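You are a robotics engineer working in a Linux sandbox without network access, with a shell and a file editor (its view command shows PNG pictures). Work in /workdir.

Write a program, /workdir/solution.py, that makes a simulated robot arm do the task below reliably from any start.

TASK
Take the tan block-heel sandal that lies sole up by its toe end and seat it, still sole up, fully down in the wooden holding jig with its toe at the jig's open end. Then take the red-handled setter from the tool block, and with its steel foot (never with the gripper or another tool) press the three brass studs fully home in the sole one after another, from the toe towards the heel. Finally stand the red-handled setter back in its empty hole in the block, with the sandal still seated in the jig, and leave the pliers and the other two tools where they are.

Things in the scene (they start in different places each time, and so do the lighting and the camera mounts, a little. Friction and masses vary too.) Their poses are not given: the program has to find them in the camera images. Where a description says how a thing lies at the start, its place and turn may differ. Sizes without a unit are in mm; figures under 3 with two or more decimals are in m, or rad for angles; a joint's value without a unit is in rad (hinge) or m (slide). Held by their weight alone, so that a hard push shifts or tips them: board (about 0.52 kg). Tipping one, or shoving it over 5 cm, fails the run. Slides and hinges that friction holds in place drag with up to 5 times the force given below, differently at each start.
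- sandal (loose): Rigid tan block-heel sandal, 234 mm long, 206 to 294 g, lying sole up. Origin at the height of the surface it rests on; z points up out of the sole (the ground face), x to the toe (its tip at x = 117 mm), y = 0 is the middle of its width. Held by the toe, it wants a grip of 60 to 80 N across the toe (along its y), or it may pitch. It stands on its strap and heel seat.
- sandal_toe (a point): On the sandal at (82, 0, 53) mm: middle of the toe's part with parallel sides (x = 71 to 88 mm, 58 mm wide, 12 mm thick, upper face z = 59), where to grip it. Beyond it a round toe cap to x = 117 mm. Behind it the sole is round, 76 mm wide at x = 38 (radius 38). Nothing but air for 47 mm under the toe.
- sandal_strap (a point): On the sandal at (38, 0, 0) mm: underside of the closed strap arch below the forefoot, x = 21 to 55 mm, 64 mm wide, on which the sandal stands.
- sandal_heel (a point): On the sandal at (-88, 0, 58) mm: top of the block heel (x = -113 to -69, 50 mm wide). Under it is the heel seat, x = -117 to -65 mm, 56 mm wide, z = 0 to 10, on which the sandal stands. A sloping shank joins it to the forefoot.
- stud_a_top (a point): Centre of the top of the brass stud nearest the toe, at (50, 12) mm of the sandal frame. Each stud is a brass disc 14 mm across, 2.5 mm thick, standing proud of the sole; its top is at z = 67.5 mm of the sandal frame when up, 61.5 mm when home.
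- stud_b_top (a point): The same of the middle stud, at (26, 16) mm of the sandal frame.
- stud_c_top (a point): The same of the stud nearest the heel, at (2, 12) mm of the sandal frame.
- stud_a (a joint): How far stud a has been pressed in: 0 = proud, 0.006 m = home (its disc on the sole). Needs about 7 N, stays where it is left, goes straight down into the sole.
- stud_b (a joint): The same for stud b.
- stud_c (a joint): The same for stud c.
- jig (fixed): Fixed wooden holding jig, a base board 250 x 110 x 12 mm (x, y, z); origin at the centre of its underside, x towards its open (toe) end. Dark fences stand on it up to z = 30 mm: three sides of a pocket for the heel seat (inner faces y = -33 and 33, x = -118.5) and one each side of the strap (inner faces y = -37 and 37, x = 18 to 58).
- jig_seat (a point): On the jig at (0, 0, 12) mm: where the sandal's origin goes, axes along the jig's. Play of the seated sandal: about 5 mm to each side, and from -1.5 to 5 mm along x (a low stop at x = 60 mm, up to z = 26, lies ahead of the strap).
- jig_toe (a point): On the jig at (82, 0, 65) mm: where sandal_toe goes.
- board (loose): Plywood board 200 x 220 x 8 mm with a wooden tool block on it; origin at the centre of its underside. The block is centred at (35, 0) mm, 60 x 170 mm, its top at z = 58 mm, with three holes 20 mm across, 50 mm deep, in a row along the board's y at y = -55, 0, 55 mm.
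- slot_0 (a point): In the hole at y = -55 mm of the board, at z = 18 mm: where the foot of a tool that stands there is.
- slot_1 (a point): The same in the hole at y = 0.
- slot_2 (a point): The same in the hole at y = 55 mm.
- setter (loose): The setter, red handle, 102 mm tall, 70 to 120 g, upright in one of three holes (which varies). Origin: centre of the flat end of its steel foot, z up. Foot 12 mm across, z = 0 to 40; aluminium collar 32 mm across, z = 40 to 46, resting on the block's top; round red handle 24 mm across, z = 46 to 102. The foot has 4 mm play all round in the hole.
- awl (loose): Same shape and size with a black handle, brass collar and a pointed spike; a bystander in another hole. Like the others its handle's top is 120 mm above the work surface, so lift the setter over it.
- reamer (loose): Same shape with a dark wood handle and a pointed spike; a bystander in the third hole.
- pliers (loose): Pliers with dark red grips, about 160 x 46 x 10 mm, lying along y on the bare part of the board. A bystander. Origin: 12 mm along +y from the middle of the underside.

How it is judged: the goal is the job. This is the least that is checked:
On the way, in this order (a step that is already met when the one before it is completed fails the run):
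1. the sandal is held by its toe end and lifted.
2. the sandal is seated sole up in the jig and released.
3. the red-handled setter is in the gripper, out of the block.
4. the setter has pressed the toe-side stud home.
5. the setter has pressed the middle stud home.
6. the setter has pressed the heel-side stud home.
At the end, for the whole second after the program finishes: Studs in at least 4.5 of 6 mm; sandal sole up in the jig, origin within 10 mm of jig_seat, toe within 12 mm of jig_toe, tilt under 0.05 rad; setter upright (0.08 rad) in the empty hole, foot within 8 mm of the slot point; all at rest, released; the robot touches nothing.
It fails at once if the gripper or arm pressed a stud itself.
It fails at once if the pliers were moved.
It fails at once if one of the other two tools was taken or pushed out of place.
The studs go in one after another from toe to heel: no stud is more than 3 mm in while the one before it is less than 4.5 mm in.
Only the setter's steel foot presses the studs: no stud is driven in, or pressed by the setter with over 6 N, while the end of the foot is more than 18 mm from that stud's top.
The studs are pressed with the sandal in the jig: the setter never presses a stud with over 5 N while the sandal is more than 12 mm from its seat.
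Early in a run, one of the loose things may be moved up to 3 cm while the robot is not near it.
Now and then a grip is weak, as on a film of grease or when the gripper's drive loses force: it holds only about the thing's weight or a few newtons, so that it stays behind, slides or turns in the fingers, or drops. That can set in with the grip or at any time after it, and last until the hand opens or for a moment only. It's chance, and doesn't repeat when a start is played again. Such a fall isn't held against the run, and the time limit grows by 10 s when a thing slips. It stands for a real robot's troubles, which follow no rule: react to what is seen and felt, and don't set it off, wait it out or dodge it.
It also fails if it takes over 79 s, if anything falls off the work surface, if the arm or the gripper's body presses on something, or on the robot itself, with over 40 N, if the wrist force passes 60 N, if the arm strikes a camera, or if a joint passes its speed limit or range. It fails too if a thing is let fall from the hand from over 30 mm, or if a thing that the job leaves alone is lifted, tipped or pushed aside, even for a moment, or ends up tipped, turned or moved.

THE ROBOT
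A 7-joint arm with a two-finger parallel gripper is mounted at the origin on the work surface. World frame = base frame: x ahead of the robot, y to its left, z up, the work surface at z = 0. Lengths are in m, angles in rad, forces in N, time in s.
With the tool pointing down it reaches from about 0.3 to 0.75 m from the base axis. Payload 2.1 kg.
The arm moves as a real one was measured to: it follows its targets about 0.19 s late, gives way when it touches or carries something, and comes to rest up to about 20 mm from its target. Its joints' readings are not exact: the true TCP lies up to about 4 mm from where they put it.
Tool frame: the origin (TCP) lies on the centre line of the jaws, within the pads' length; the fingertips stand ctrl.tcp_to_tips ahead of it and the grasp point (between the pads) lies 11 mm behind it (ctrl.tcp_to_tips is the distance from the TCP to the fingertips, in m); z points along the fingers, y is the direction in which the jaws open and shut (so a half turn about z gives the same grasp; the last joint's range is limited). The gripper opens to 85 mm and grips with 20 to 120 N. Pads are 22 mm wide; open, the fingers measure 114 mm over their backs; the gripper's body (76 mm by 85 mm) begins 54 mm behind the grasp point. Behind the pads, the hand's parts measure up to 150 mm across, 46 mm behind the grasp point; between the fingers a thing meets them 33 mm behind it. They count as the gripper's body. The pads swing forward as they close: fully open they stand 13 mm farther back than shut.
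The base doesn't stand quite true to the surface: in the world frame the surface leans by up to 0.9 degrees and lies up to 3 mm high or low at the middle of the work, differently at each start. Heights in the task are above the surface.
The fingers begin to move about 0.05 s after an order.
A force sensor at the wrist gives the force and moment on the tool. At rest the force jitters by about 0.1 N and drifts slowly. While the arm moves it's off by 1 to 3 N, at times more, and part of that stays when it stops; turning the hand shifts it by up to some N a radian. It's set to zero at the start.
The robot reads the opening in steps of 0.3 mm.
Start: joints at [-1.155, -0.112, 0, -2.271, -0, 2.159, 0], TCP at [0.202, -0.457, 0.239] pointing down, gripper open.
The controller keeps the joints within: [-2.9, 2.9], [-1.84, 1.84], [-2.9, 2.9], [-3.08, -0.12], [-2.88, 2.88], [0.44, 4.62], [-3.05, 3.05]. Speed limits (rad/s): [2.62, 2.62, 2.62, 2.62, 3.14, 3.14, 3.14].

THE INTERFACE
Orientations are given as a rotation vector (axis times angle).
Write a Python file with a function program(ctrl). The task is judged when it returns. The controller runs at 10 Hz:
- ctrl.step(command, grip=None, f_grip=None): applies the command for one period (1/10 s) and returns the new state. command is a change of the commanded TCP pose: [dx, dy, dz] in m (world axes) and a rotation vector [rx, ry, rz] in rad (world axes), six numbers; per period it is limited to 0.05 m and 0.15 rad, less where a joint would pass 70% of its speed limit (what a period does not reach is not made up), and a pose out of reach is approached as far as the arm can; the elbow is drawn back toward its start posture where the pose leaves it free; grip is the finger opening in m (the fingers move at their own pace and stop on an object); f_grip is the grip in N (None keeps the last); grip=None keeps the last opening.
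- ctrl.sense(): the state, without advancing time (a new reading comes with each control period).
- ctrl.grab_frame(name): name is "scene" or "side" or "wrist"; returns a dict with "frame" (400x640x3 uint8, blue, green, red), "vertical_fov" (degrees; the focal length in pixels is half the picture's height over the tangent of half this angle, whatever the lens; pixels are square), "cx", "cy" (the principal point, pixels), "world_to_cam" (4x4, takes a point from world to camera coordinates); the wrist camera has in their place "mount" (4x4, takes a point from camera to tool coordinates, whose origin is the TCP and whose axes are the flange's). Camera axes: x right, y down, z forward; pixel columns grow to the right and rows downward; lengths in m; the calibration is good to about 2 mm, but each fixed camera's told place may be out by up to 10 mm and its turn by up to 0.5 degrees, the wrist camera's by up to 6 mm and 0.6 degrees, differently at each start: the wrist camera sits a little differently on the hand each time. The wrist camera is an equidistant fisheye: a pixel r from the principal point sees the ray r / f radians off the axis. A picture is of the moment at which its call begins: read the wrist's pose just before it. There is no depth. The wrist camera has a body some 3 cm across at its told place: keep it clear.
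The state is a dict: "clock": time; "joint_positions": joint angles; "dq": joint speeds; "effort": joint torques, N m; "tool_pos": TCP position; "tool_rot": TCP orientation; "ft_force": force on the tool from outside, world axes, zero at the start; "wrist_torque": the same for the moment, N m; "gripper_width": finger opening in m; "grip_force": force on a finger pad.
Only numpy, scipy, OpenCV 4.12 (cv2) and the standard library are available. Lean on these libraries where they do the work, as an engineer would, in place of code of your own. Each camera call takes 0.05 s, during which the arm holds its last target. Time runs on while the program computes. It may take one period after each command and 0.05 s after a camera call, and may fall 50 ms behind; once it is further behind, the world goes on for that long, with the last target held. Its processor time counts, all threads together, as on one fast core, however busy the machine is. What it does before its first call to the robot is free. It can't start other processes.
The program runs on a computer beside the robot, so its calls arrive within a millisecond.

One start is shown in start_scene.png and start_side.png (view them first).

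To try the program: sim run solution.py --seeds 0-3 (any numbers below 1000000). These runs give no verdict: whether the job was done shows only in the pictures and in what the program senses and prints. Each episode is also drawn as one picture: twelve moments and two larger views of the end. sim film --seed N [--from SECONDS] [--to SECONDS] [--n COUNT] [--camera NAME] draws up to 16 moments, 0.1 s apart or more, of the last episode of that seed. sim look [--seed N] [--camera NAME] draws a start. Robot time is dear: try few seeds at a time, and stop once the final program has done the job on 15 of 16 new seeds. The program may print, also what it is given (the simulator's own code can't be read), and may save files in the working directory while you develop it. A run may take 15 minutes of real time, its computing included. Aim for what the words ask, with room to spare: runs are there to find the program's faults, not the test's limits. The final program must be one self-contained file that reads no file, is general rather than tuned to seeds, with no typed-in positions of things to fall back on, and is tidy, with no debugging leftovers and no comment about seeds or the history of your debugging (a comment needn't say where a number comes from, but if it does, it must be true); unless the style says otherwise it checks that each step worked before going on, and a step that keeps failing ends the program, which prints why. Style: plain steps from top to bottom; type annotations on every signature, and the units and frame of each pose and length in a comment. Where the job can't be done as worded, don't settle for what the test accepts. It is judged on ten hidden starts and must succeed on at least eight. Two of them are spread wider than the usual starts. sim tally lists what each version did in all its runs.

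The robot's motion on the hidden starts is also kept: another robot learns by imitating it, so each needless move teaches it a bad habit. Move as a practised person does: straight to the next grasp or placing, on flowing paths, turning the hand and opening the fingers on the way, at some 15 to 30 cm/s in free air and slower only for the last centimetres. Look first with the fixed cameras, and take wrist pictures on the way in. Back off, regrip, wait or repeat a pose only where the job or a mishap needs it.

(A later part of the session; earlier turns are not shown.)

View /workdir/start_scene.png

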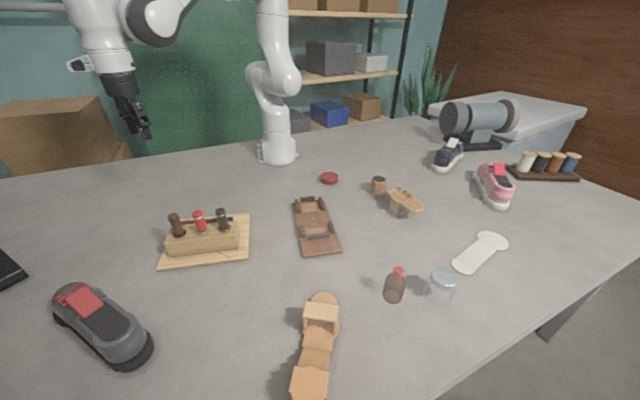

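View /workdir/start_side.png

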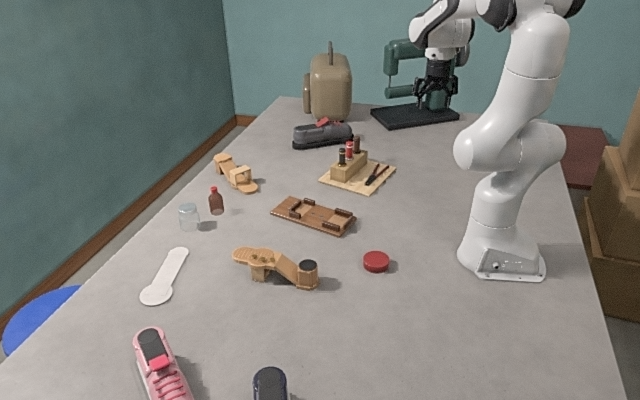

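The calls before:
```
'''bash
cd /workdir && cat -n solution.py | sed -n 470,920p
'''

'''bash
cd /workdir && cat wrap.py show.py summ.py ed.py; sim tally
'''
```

```text
   470	        """Follows the path for a time."""
   471	        end = self.time + seconds
   472	        while self.time < end - 0.04:
   473	            self.tick()
   474	
   475	    def arrive(self, tolerance: float) -> None:
   476	        """Follows the path until the TCP is at its end, within a tolerance (m)."""
   477	        self.run(self.time_left - 0.15)
   478	        for _ in range(12):
   479	            if norm(self.state["tool_pos"] - self.goal[:3]) < tolerance:
   480	                return
   481	            self.tick()
   482	        raise Mishap("the hand did not get to its place")
   483	
   484	    def touch_down(self) -> None:
   485	        """Follows the path, yielding, until what is held rests on something or the path ends."""
   486	        forces = [self.state["ft_force"][2]]
   487	        while self.time_left > 0 and forces[-1] - np.median(forces) < 5:
   488	            self.tick(yielding=True)
   489	            forces.append(self.state["ft_force"][2])
   490	        self.ease_off()
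   491	
   492	    def grip(self, width: float, squeeze: float) -> None:
   493	        """Closes the fingers on something of a known width (m) with a force (N)."""
   494	        self.opening, self.squeeze = 0.0, squeeze
   495	        for _ in range(10):
   496	            self.tick()
   497	            if self.state["grip_force"] > 0.7 * squeeze:
   498	                break
   499	        if self.state["grip_force"] < 0.5 * squeeze or abs(self.state["gripper_width"] - width) > 0.008:
   500	            raise Mishap("the fingers got no firm grip")
   501	        self.held_width = self.state["gripper_width"]
   502	
   503	    def let_go(self, opening: float) -> None:
   504	        """Orders the fingers open to a width (m)."""
   505	        self.opening, self.held_width, self.needed_force = min(opening, 0.085), 0.0, 0.0
   506	
   507	    def release(self, opening: float) -> None:
   508	        """Opens the fingers to a width (m) and waits until they are clear of what they held."""
   509	        self.let_go(opening)
   510	        self.run(0.2)
   511	
   512	    def set_down(self, place: Array, opening: float) -> None:
   513	        """After a mishap: lowers what is still in the hand towards a place, and opens the fingers (m)."""
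   514	        self.needed_force = 0.0
   515	        if self.held_width:
   516	            self.stroke(place, speed=0.08)
   517	            with suppress(Mishap):
   518	                self.touch_down()
   519	            self.ease_off()
   520	        self.release(opening)
   521	
   522	    def look(self, name: str = "wrist") -> View:
   523	        """Takes a picture; the wrist's pose is only good for the first one after a tick."""
   524	        shot = self.ctrl.grab_frame(name)
   525	        if name != "wrist":
   526	            return View(shot, inv(shot["world_to_cam"]))
   527	        return View(shot, self.tool @ self.mount_fix @ shot["mount"], self.tool, self.state["gripper_width"])
   528	
   529	
   530	def descend(arm: Arm, place: Array, delay: float, last: float, creep: float) -> float:
   531	    """Plans a brisk descent to a place that flows into creeping (m/s) for the last stretch (m).
   532	
   533	    Returns the time from now at which the brisk part is over.
   534	    """
   535	    brisk = arm.stroke(place + last * HEIGHT, HEIGHT, delay, speed=0.17)
   536	    arm.stroke(place, HEIGHT, max(delay, brisk - RAMP), speed=creep)
   537	    return brisk
   538	
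   539	
   540	def steer(arm: Arm, aim: Callable[[View], Optional[Array]], seconds: float) -> None:
   541	    """Follows the path for a time, bending its end to the place that each wrist picture gives."""
   542	    end, aimed = arm.time + seconds, False
   543	    while arm.time < end:
   544	        place = aim(arm.look())
   545	        if place is not None:
   546	            aimed = True
   547	            arm.stroke(place, duration=float(np.clip(end - arm.time + 0.2, 0.4, 0.8)))
   548	        elif not aimed and arm.time > end - 0.7:
   549	            raise Mishap("the wrist camera does not show what the hand is going for")
   550	        arm.run(float(np.clip(end - arm.time, 0.1, 0.3)))
   551	
   552	
   553	# ------------------------------------------------------------------------------------ the job
   554	TOE_GRASP = make_pose((0.080, 0, 0.045)) @ DOWN                             # TCP in the sandal's frame
   555	SEAT = make_pose((0.0015, 0, 0.012))                                        # sandal in the jig's frame, mid-play
   556	SLOTS = [make_pose((0.035, y, 0.018), (0, 0, -np.pi / 2)) for y in (-0.055, 0, 0.055)]   # setter in the board's frame
   557	HANDLE_GRASP = make_pose((0, 0, 0.075)) @ DOWN                              # TCP in the setter's frame
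   558	TOE_WIDTH, HANDLE_WIDTH = 0.057, 0.022                                      # finger openings on them
   559	PUSH, PUSH_SPEED = 0.11, 0.045                                              # how far and fast the path sinks below a stud
   560	OVER_TOOLS = 0.142                                                          # safe height of the setter's foot, board frame
   561	
   562	
   563	@dataclass
   564	class Things:
   565	    """What is known of the scene."""
   566	    sandal: Array       # pose
   567	    jig: Array          # pose
   568	    board: Array        # pose
   569	    slot: Array         # pose of the setter in its hole, board frame
   570	    held: Array         # pose of the thing in the hand, tool frame
   571	    pressed: int = 0    # studs that are home
   572	
   573	
   574	def survey(arm: Arm) -> Things:
   575	    """Finds the things with the fixed cameras, and the wrist camera's true seat from the fingertips."""
   576	    views = [arm.look("scene"), arm.look("side")]
   577	    shot = arm.look().shot
   578	    fingers, share = fit_edges(View(shot, shot["mount"]), finger_edges, np.eye(4), (5, 5, 5, 1, 1, 5), (16, 12, 8, 4, 2))
   579	    if share > 0.6:
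   580	        arm.mount_fix = inv(fingers)
   581	    poses = []
   582	    for name, patches in (("sandal", SANDAL_PATCHES), ("jig", JIG_PATCHES), ("tool board", BOARD_PATCHES)):
   583	        pose, score = search(views, patches, (0.5, 0, 0), (0.3, 0.6), np.radians(np.arange(0, 360, 10)), 0.008)
   584	        if score < 0.8:
   585	            raise Failure(f"the fixed cameras do not show the {name}")
   586	        poses.append(pose)
   587	    return Things(*poses, slot=red_slot(views, poses[2]), held=np.eye(4))
   588	
   589	
   590	def red_slot(views: Sequence[View], board: Array) -> Array:
   591	    """The slot (board frame) in which the red handle stands."""
   592	    handle = np.mgrid[-8:9:4, -8:9:4, 55:100:10].reshape(3, 1, -1).transpose(1, 2, 0) * MM     # setter frame
   593	    return max(SLOTS, key=lambda slot: sum(view.cue("red", apply(board @ slot, handle)).mean() for view in views))
   594	
   595	
   596	def sweep_over_jig(arm: Arm, things: Things) -> None:
   597	    """Sets off for the sandal on a curve that takes the wrist camera over the jig."""
   598	    start, toe = arm.goal, place_of(things.sandal @ TOE_GRASP)
   599	    via = apply(things.jig, np.array([0.04, 0, 0.18]))
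   600	    legs = norm(via[:2] - start[:2]), norm(toe[:2] - via[:2])
   601	    first_leg = arm.stroke(np.r_[via, 0, 0, np.interp(legs[0], (0, sum(legs)), (start[5], toe[5]))])
   602	    descend(arm, toe, arm.stroke(toe, LEVEL, first_leg - RAMP) - 0.7, 0.03, 0.07)
   603	    arm.run(first_leg - RAMP)
   604	    found = []
   605	    for _ in range(3):
   606	        view = arm.look()
   607	        jig = locate(view, JIG_PATCHES, jig_edges, found[-1][1] if found else things.jig)
   608	        if jig is not None:
   609	            found.append((abs(apply(inv(jig), view.camera[:3, 3])[1]), jig))
   610	        arm.run(0.2)
   611	    if not found:
   612	        raise Failure("the wrist camera does not show the jig")
   613	    _, things.jig = min(found, key=lambda sighting: sighting[0])        # the one from most nearly overhead
   614	
   615	
   616	def take_sandal(arm: Arm, things: Things) -> None:
   617	    """Steers the hand down its path onto the sandal's toe, and grips it."""
   618	
   619	    def aim(view: View) -> Optional[Array]:
   620	        near = norm(view.camera[:2, 3] - things.sandal[:2, 3]) < 0.25
   621	        sandal = locate(view, SANDAL_PATCHES, sandal_edges, things.sandal) if near else None
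   622	        if sandal is None:
   623	            return None
   624	        things.sandal = sandal
   625	        return place_of(sandal @ TOE_GRASP)
   626	
   627	    arm.run(max(0.1, arm.time_left - 2.3))
   628	    steer(arm, aim, arm.time_left - 0.55)
   629	    arm.arrive(0.003)
   630	    arm.grip(TOE_WIDTH, 78)
   631	    arm.needed_force = 30
   632	    things.sandal, _ = fit_edges(arm.look(), sandal_edges, things.sandal, (3, 4, 2, 10, 5, 30))
   633	    things.held = inv(arm.tool) @ things.sandal
   634	
   635	
   636	def seat_sandal(arm: Arm, things: Things) -> None:
   637	    """Carries the sandal just over the fences, lowers it into the jig and lets go."""
   638	    gripped = things.held
   639	
   640	    def pushed_home() -> Array:
   641	        return place_of(things.jig @ SEAT @ inv(things.held)) - 0.018 * HEIGHT
   642	
   643	    def aim(view: View) -> Optional[Array]:
   644	        in_jig = inv(things.jig) @ arm.tool @ things.held
   645	        over_jig = abs(in_jig[1, 3]) < 0.11
   646	        sandal, share = fit_edges(view, mark_edges if over_jig else sandal_edges, arm.tool @ things.held,
   647	                                  (2, 1, 4, 5, 40, 5))
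   648	        slip = difference(inv(arm.tool) @ sandal, gripped)
   649	        if share < 0.35 or norm(slip[:3]) > 0.008 or norm(slip[3:]) > 0.09:
   650	            raise Mishap("the sandal turned in the fingers")
   651	        things.sandal = sandal
   652	        if not over_jig:
   653	            things.held = inv(arm.tool) @ sandal
   654	        elif abs(in_jig[1, 3]) < 0.05:
   655	            jig, share = fit_edges(view, partial(jig_edges, sandal=in_jig), things.jig, (0.2, 2, 0.1, 1, 1, 4), (6, 3, 2))
   656	            things.jig = jig if share > 0.6 else things.jig
   657	        return pushed_home()
   658	
   659	    lift = arm.stroke(max(pushed_home()[2] + 0.058, arm.height + 0.03) * HEIGHT, HEIGHT, speed=0.2)
   660	    crossing = arm.stroke(pushed_home(), LEVEL, 0.4)
   661	    arm.stroke(pushed_home(), HEIGHT, max(lift, crossing - 0.3), speed=0.05)
   662	    arm.run(0.4)
   663	    steer(arm, aim, crossing - 0.35)
   664	    arm.touch_down()
   665	    things.sandal = arm.tool @ things.held
   666	    arm.release(0.085)
   667	
   668	
   669	def set_off_for_setter(arm: Arm, things: Things) -> None:
   670	    """Plans the way up, across and down to the red handle, with the jaws across the row of tools."""
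   671	    handle = place_of(things.board @ things.slot @ HANDLE_GRASP)
   672	    arm.stroke(handle + 0.097 * HEIGHT, HEIGHT, speed=0.25)
   673	    descend(arm, handle, arm.stroke(handle, LEVEL, 0.5) - 0.5, 0.03, 0.065)
   674	
   675	
   676	def is_seated(sandal: Array, jig: Array) -> bool:
   677	    """Whether a sandal is down between the jig's fences, from their poses."""
   678	    off = inv(jig @ SEAT) @ sandal
   679	    return bool(norm(off[:2, 3]) < 0.009 and abs(off[2, 3]) < 0.007 and tilt(off) < 0.06)
   680	
   681	
   682	def check_seat(arm: Arm, things: Things) -> None:
   683	    """Makes sure, on the way up, that the sandal is seated."""
   684	    arm.run(0.9)
   685	    sandal, share = fit_edges(arm.look(), mark_edges, things.jig @ SEAT, (4, 4, 6, 10, 40, 30), (14, 8, 4, 2))
   686	    if share < 0.5 or not is_seated(sandal, things.jig):
   687	        raise Mishap("the sandal is not down in the jig")
   688	    things.sandal = sandal
   689	
   690	
   691	def find_sandal_again(arm: Arm, things: Things) -> None:
   692	    """Rises over where the sandal was last seen, and finds it on the table or on the jig."""
   693	    centre, turn = (*things.sandal[:2, 3], things.jig[2, 3]), heading(things.sandal)
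   694	    above = place_of(make_pose(centre, (0, 0, turn)) @ TOE_GRASP) + 0.145 * HEIGHT
   695	    arm.stroke(above, HEIGHT)
   696	    arm.stroke(above, LEVEL, 0.4)
   697	    arm.run(arm.time_left - 0.1)
   698	    view = arm.look()
   699	    guesses = [make_pose(centre, (0, 0, turn)), things.jig,
   700	               search([view], SANDAL_PATCHES, centre, (0.18, 0.18), turn + np.linspace(-1.2, 1.2, 21))[0]]
   701	    rests = [make_pose((0, 0, z), (0, pitch, 0)) for z, pitch in ((0, 0), (0.012, 0), (0.018, 0.11), (0.022, -0.11))]
   702	    sandal, share = max((fit_edges(view, sandal_edges, guess @ rest, (15, 15, 10, 100, 100, 150), (20, 12, 6, 3, 2))
   703	                         for guess in guesses for rest in rests), key=lambda fit: fit[1])
   704	    if share < 0.5 or tilt(sandal) > 0.5:
   705	        raise Failure("the sandal is nowhere to be seen sole up")
   706	    things.sandal = sandal
   707	    jig, share = fit_edges(view, partial(jig_edges, sandal=inv(things.jig) @ sandal), things.jig, (3, 3, 1, 3, 3, 10))
   708	    if share > 0.7 and norm(sandal[:2, 3] - jig[:2, 3]) < 0.05:
   709	        things.jig = jig
   710	
   711	
   712	def recover_sandal(arm: Arm, things: Things) -> bool:
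   713	    """Sets the sandal down, looks how it lies and plans the way on; returns whether it is seated after all."""
   714	    arm.brake()
   715	    arm.set_down(np.r_[arm.goal[:2], things.jig[2, 3] + 0.038, arm.goal[3:]], 0.085)
   716	    find_sandal_again(arm, things)
   717	    if is_seated(things.sandal, things.jig):
   718	        set_off_for_setter(arm, things)
   719	        return True
   720	    toe = place_of(things.sandal @ TOE_GRASP)
   721	    descend(arm, toe, arm.stroke(toe, LEVEL) - 0.5, 0.03, 0.07)
   722	    return False
   723	
   724	
   725	def has_slid(arm: Arm, things: Things, view: View) -> bool:
   726	    """Whether the setter has moved in the fingers; if so, notes where it is now."""
   727	    setter = arm.tool @ things.held
   728	    spread = (0.7, 0.3, 8, 2, 15, 1)
   729	    pose, share = fit_edges(view, setter_edges, setter, spread)
   730	    if share < 0.6:
   731	        pose, share = max((fit_edges(view, setter_edges, setter @ make_pose((0, 0, slide)), spread)
   732	                           for slide in np.arange(-0.024, 0.019, 0.006)), key=lambda fit: fit[1])
   733	    if share < 0.5 or norm(pose[:3, 3] - setter[:3, 3]) < 0.003:
   734	        return False
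   735	    things.held = inv(arm.tool) @ pose
   736	    return True
   737	
   738	
   739	def grip_setter(arm: Arm, things: Things, setter: Array) -> None:
   740	    """Ends the path at the handle of the standing setter (a pose) and grips it."""
   741	    arm.arrive(0.002)
   742	    arm.grip(HANDLE_WIDTH, 100)
   743	    held = inv(arm.tool) @ setter
   744	    things.held = make_pose((held[0, 3], 0, held[2, 3]), (0, difference(held, DOWN)[4], 0)) @ DOWN  # pads centre it
   745	
   746	
   747	def take_setter(arm: Arm, things: Things) -> None:
   748	    """Steers the hand down its path onto the red handle, and grips it."""
   749	    setter = things.board @ things.slot
   750	
   751	    def aim(view: View) -> Optional[Array]:
   752	        nonlocal setter
   753	        board = locate(view, BOARD_PATCHES, board_edges, things.board)
   754	        if board is None:
   755	            return None
   756	        things.board = board
   757	        if arm.height > 0.15:
   758	            things.slot = red_slot([view], board)
   759	        pose, share = fit_edges(view, setter_edges, board @ things.slot, (2, 2, 0.5, 3, 3, 1), (6, 3, 2))
   760	        if share < 0.35:
   761	            return None
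   762	        setter = pose
   763	        return place_of(setter @ HANDLE_GRASP)
   764	
   765	    arm.opening = 0.055
   766	    arm.run(max(0.1, arm.time_left - 2.0))
   767	    steer(arm, aim, arm.time_left - 0.55)
   768	    grip_setter(arm, things, setter)
   769	
   770	
   771	def over_stud(things: Things) -> Array:
   772	    """Place of the hand when the setter's foot stands on the next stud."""
   773	    top = apply(things.sandal, STUDS[things.pressed] * MM)
   774	    bearing = np.arctan2(top[1], top[0])
   775	    turn = np.clip(heading(things.board) - np.pi / 2, bearing - 2.5, bearing + 2.5)    # spares the last joint
   776	    foot = things.sandal @ make_pose(STUDS[things.pressed] * MM, (0, 0, turn - heading(things.sandal)))
   777	    return place_of(foot @ inv(things.held))
   778	
   779	
   780	def aim_at_stud(arm: Arm, things: Things, view: View) -> Optional[Array]:
   781	    """End of the push on the next stud, from a picture of the setter and the sandal."""
   782	    has_slid(arm, things, view)
   783	    if norm(arm.tool[:2, 3] - things.sandal[:2, 3]) < 0.12:
   784	        sandal, share = fit_edges(view, partial(mark_edges, pressed=things.pressed), things.sandal, (3, 3, 1, 3, 3, 15))
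   785	        things.sandal = sandal if share > 0.5 else things.sandal
   786	    return over_stud(things) - PUSH * HEIGHT
   787	
   788	
   789	def bring_setter(arm: Arm, things: Things) -> None:
   790	    """Draws the setter out of its hole and carries it over the other tools towards the next stud."""
   791	    end = over_stud(things) - PUSH * HEIGHT
   792	    arm.stroke((things.board[2, 3] + OVER_TOOLS + things.held[2, 3]) * HEIGHT, HEIGHT, speed=0.2)
   793	    brisk = descend(arm, end, arm.stroke(end, LEVEL, 0.65) - 0.5, PUSH + 0.024, PUSH_SPEED)
   794	    arm.run(0.5)
   795	    if has_slid(arm, things, arm.look()) or arm.state["grip_force"] < 30:
   796	        raise Mishap("the grip on the setter is weak")
   797	    arm.run(0.3)
   798	    steer(arm, partial(aim_at_stud, arm, things), brisk - 1.05)
   799	
   800	
   801	def push_stud(arm: Arm, things: Things) -> bool:
   802	    """Follows the path down until the stud has gone its way and stops; returns whether it did."""
   803	    top = over_stud(things)[2]
   804	    unloaded, touched, home = arm.state["ft_force"][2], None, False
   805	    while arm.time_left > 0:
   806	        before = arm.height
   807	        arm.tick(yielding=True)
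   808	        force = arm.state["ft_force"][2] - unloaded
   809	        if touched is None and force > 4.5:
   810	            touched = arm.height
   811	        way = 0.0 if touched is None else touched - arm.height - force * 4e-5     # less the hand's give (m/N)
   812	        stopped = before - arm.height < 0.0004
   813	        if (stopped and way > 0.005 and force > 12) or force > (40 if stopped else 47):
   814	            home = way > 0.003
   815	            break
   816	        if arm.height < top - (0.007 if touched is None else 0.012):
   817	            break
   818	    arm.ease_off()
   819	    return home
   820	
   821	
   822	def press_stud(arm: Arm, things: Things) -> None:
   823	    """Presses the next stud home, and grips anew on the spot if the setter slides in the fingers."""
   824	    if arm.time_left == 0:
   825	        top = over_stud(things)
   826	        arm.stroke(top + 0.008 * HEIGHT, HEIGHT, duration=0.55)
   827	        arm.stroke(top, LEVEL, 0.25, duration=0.65)
   828	        arm.stroke(top - PUSH * HEIGHT, HEIGHT, 0.6, speed=PUSH_SPEED)
   829	        arm.run(0.8)
   830	    home = push_stud(arm, things)
   831	    arm.tick()
   832	    if has_slid(arm, things, arm.look()):
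   833	        setter = arm.tool @ things.held
   834	        arm.release(0.034)
   835	        arm.stroke(place_of(setter @ HANDLE_GRASP), HEIGHT, speed=0.06)
   836	        grip_setter(arm, things, setter)
   837	        raise Mishap("the setter slid in the fingers")
   838	    if not home:
   839	        arm.run(arm.stroke(over_stud(things) + 0.015 * HEIGHT))
   840	        arm.stroke(aim_at_stud(arm, things, arm.look()), speed=PUSH_SPEED)
   841	        raise Mishap("the stud did not go in")
   842	    things.pressed += 1
   843	
   844	
   845	def return_setter(arm: Arm, things: Things) -> None:
   846	    """Carries the setter over the other tools, lowers it into its hole and lets go."""
   847	
   848	    def hole() -> Array:
   849	        return place_of(things.board @ things.slot @ inv(things.held))
   850	
   851	    def aim(view: View) -> Optional[Array]:
   852	        has_slid(arm, things, view)
   853	        if norm(arm.tool[:2, 3] - hole()[:2]) < 0.08:
   854	            board = locate(view, BOARD_PATCHES, board_edges, things.board)
   855	            things.board = things.board if board is None else board
   856	        return hole() - 0.015 * HEIGHT
   857	
   858	    arm.stroke((things.board[2, 3] + OVER_TOOLS + things.held[2, 3]) * HEIGHT, HEIGHT, speed=0.2)
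   859	    brisk = descend(arm, hole() - 0.015 * HEIGHT, arm.stroke(hole(), LEVEL, 0.3) - 0.45, 0.085, 0.06)
   860	    arm.run(0.5)
   861	    steer(arm, aim, brisk - 0.75)
   862	    for shift in (0.004, -0.008, 0.012, -0.016, 0.008):     # along the tool's x, where the foot is least certain
   863	        arm.touch_down()
   864	        if arm.height < hole()[2] + 0.015:
   865	            break
   866	        things.held = make_pose((shift, 0, 0)) @ things.held
   867	        arm.stroke(hole() + 0.048 * HEIGHT, HEIGHT)
   868	        arm.run(arm.stroke(hole(), LEVEL, 0.2))
   869	        arm.stroke(hole() - 0.015 * HEIGHT, HEIGHT, speed=0.06)
   870	    else:
   871	        raise Failure("the setter's foot does not find its hole")
   872	    arm.release(0.055)
   873	    arm.run(arm.stroke(hole() + 0.06 * HEIGHT, HEIGHT))
   874	    _, share = fit_edges(arm.look(), setter_edges, things.board @ things.slot, (3, 3, 1, 10, 10, 1))
   875	    if share < 0.5:
   876	        raise Failure("the setter does not stand in its hole")
   877	
   878	
   879	def recover_setter(arm: Arm, things: Things) -> bool:
   880	    """Lets the setter back down into its hole and plans the way to a new grip."""
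   881	    arm.brake()
   882	    arm.set_down(place_of(things.board @ things.slot @ inv(things.held)) - 0.008 * HEIGHT, 0.055)
   883	    set_off_for_setter(arm, things)
   884	    return False
   885	
   886	
   887	def attempt(name: str, arm: Arm, things: Things, steps: Sequence[Callable[[Arm, Things], None]],
   888	            recover: Optional[Callable[[Arm, Things], bool]] = None) -> None:
   889	    """Runs steps in order; after a mishap, starts them over unless the recovery finds their work done."""
   890	    for _ in range(4):
   891	        try:
   892	            for step in steps:
   893	                step(arm, things)
   894	            return
   895	        except Mishap as mishap:
   896	            print(f"{arm.state['clock']:.1f} s, {name}: {mishap}")
   897	            if recover is not None and recover(arm, things):
   898	                return
   899	    raise Failure(f"{name} keeps failing")
   900	
   901	
   902	def program(ctrl: Any) -> None:
   903	    """Does the whole job."""
   904	    arm = Arm(ctrl)
   905	    try:
   906	        things = survey(arm)
   907	        sweep_over_jig(arm, things)
   908	        attempt("seating the sandal", arm, things, [take_sandal, seat_sandal, set_off_for_setter, check_seat],
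   909	                recover_sandal)
   910	        attempt("fetching the setter", arm, things, [take_setter, bring_setter], recover_setter)
   911	        for stud in "abc":
   912	            attempt(f"pressing stud {stud}", arm, things, [press_stud])
   913	        return_setter(arm, things)
   914	        print("Done: the sandal is seated, its studs are home and the setter is back in its hole.")
   915	    except (Failure, Mishap) as reason:
   916	        print(f"Stopped: {reason}.")
```

```text

import pickle,os,traceback,time
LIMIT=60;_prog=program;_fit=fit_edges;_LOG={'s':[],'f':[],'fit':[]};_tick=Arm.tick;_look=Arm.look
def fit_edges(view,e,g,*a,**k):
    r=_fit(view,e,g,*a,**k);_LOG['fit'].append((len(_LOG['f'])-1,getattr(getattr(e,'func',e),'__name__','?'),g,r[0],r[1],e(apply(np.linalg.inv(r[0]),view.camera[:3,3]))));return r
def _t(self,*a,**k):
    assert self.state['clock']<LIMIT
    try:_tick(self,*a,**k)
    finally:_LOG['s'].append(dict(self.state,ref=self.path(0),cmd=self.commanded.copy(),trim=self.trim.copy(),y=bool(a or k.get('yielding'))))
def _l(self,*a,**k):
    v=_look(self,*a,**k);_LOG['f'].append((self.state['clock'],v.shot,v.camera,v.tool,v.opening));return v
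Arm.tick=_t;Arm.look=_l
def program(ctrl):
    try:_prog(ctrl)
    except Exception:print(traceback.format_exc())
    finally:
        _LOG['f']=[(c,dict(sh,frame=cv2.imencode('.jpg',sh['frame'],[cv2.IMWRITE_JPEG_QUALITY,99,cv2.IMWRITE_JPEG_SAMPLING_FACTOR,cv2.IMWRITE_JPEG_SAMPLING_FACTOR_444])[1]),*r) for c,sh,*r in _LOG['f']]
        k=len([x for x in os.listdir('/workdir/log') if x[0]=='r']);pickle.dump(_LOG,open(f'/workdir/log/r{k}.pkl','wb'));print('log',k)
import pickle,sys,solution as V
from solution import *
from dbg import *
np.set_printoptions(precision=1,suppress=True,linewidth=200,sign=' ')
k=sys.argv[1];mode=sys.argv[2];t0,t1=map(float,sys.argv[3:5]) if len(sys.argv)>4 else (0,999)
G=load(k)
def place(s):
    T=make_pose(s['tool_pos'],s['tool_rot']);r=s['ref'];R=make_pose(r[:3],(r[3],r[4],0))@make_pose((0,0,0),(0,0,r[5]))@make_pose((0,0,0),(np.pi,0,0))
    return np.r_[T[:3,3]-R[:3,3],Rotation.from_matrix(T[:3,:3]@R[:3,:3].T).as_rotvec()]
f=lambda a,p='%5.1f':' '.join(p%x for x in a)
if 's' in mode:
    for s in G['s']:
        if t0<=s['clock']<=t1:print('%5.2f'%s['clock'],'Y' if s['y'] else ' ',f(s['tool_pos']*1e3,'%6.1f'),'|e',f(place(s)*1e3,'%3.0f'),'|F',f(s['ft_force']),'|M',f(s['wrist_torque'],'%5.2f'),'|%.1f %.0f'%(s['gripper_width']*1e3,s['grip_force']))
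if 'f' in mode:
    for i,n,g,p,sh,e in G['fit']:
        c,shot,cam,tool,op=G['f'][i]
        if t0<=c<=t1:print(i,'%5.2f'%c,n[:8].ljust(8),ps(p),'%.2f'%sh,'hand',ps(np.linalg.inv(tool)@p@make_pose((0,0,0),(np.pi,0,0))) if tool is not None else '')
if 'p' in mode:
    ims=[]
    for i,(c,shot,cam,tool,op) in enumerate(G['f']):
        if t0<=c<=t1 and (len(sys.argv)<6 or str(i) in sys.argv[5].split(',')):
            v=View(shot,cam,tool,op);z=2 if 'b' in mode else 1;im=big(v,z)
            for j,n,g,p,sh,e in G['fit']:
                if j==i and 'n' not in mode:draw(im,V,v,lambda _:e,p,k=z)
            if z==2:im=im[:720,320:960].copy()
            cv2.putText(im,'%d %.2f'%(i,c),(5,20),0,.7,(0,255,255),2);ims.append(im)
    cv2.imwrite('pics/z.png',tile(ims,3))
import sys
from solution import *
import solution as V
from dbg import *
for k in sys.argv[1:]:
    G=load(k);F=G['fit'];print('== log',k,'end %.1f'%G['s'][-1]['clock'])
    mins={}
    for i,n,g,p,sh,e in F:mins.setdefault(n,{}).setdefault(i,[]).append(sh)
    print('  shares',{n[:6]:'%.2f/%.2f'%(min(max(x) for x in v.values()),np.median([max(x) for x in v.values()])) for n,v in mins.items()})
    J=[(i,p,sh) for i,n,g,p,sh,e in F if n=='jig_edges'];jig=J[-1][1]
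    for i,p,sh in J:print('   jig',i,ps(np.linalg.inv(jig)@p),'%.2f'%sh)
    seen=0
    for i,n,g,p,sh,e in F:
        if n=='mark_edges' and i>J[-1][0] and seen<3:
            seen+=1;v=View(*G['f'][i][1:]);j,s2=fit_edges(v,partial(jig_edges,sandal=SEAT),jig,(5,5,5,6,6,20))
            print('   seated',i,'vs used jig',ps(np.linalg.inv(jig)@p),'%.2f'%sh,' vs same picture',ps(np.linalg.inv(j)@p),'%.2f'%s2,'jig',ps(np.linalg.inv(jig)@j))
    S=G['s'];c=[s for a,s in zip(S,S[1:]) if a['grip_force']<5<=s['grip_force']]
    print('   grips',[(round(s['clock'],1),round(s['gripper_width']*1e3,1)) for s in c])
class Ed:
    def __init__(s,f='solution.py'):s.f=f;s.s=open(f).read()
    def rep(s,a,b):
        assert s.s.count(a)==1,(s.s.count(a),a)
        s.s=s.s.replace(a,b)
    def between(s,a,b,new):
        i=s.s.index(a);j=s.s.index(b,i) if b else len(s.s);s.s=s.s[:i]+new+s.s[j:]
    def save(s):open(s.f,'w').write(s.s)
version 1, grab.py: 12 runs, on seeds 0-11; peak wrist force 0 N, highest fall 0 mm, largest shift of a thing to be left alone 0 mm
version 2, exp1.py: 1 runs, on seeds 0; peak wrist force 1 N, highest fall 0 mm, largest shift of a thing to be left alone 0 mm
version 3, dev.py: 1 runs, on seeds 0; peak wrist force 43 N, highest fall 60 mm, largest shift of a thing to be left alone 17 mm
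version 4, dev.py: 2 runs, on seeds 0-1; peak wrist force 6 N, highest fall 0 mm, largest shift of a thing to be left alone 0 mm
version 5, dev.py: 1 runs, on seeds 1; peak wrist force 22 N, highest fall 0 mm, largest shift of a thing to be left alone 0 mm
version 6, dev.py: 4 runs, on seeds 2-5; peak wrist force 23 N, highest fall 0 mm, largest shift of a thing to be left alone 0 mm
version 7, dev.py: 8 runs, on seeds 6-13; peak wrist force 23 N, highest fall 0 mm, largest shift of a thing to be left alone 0 mm
The program as it stands hasn't run.
```

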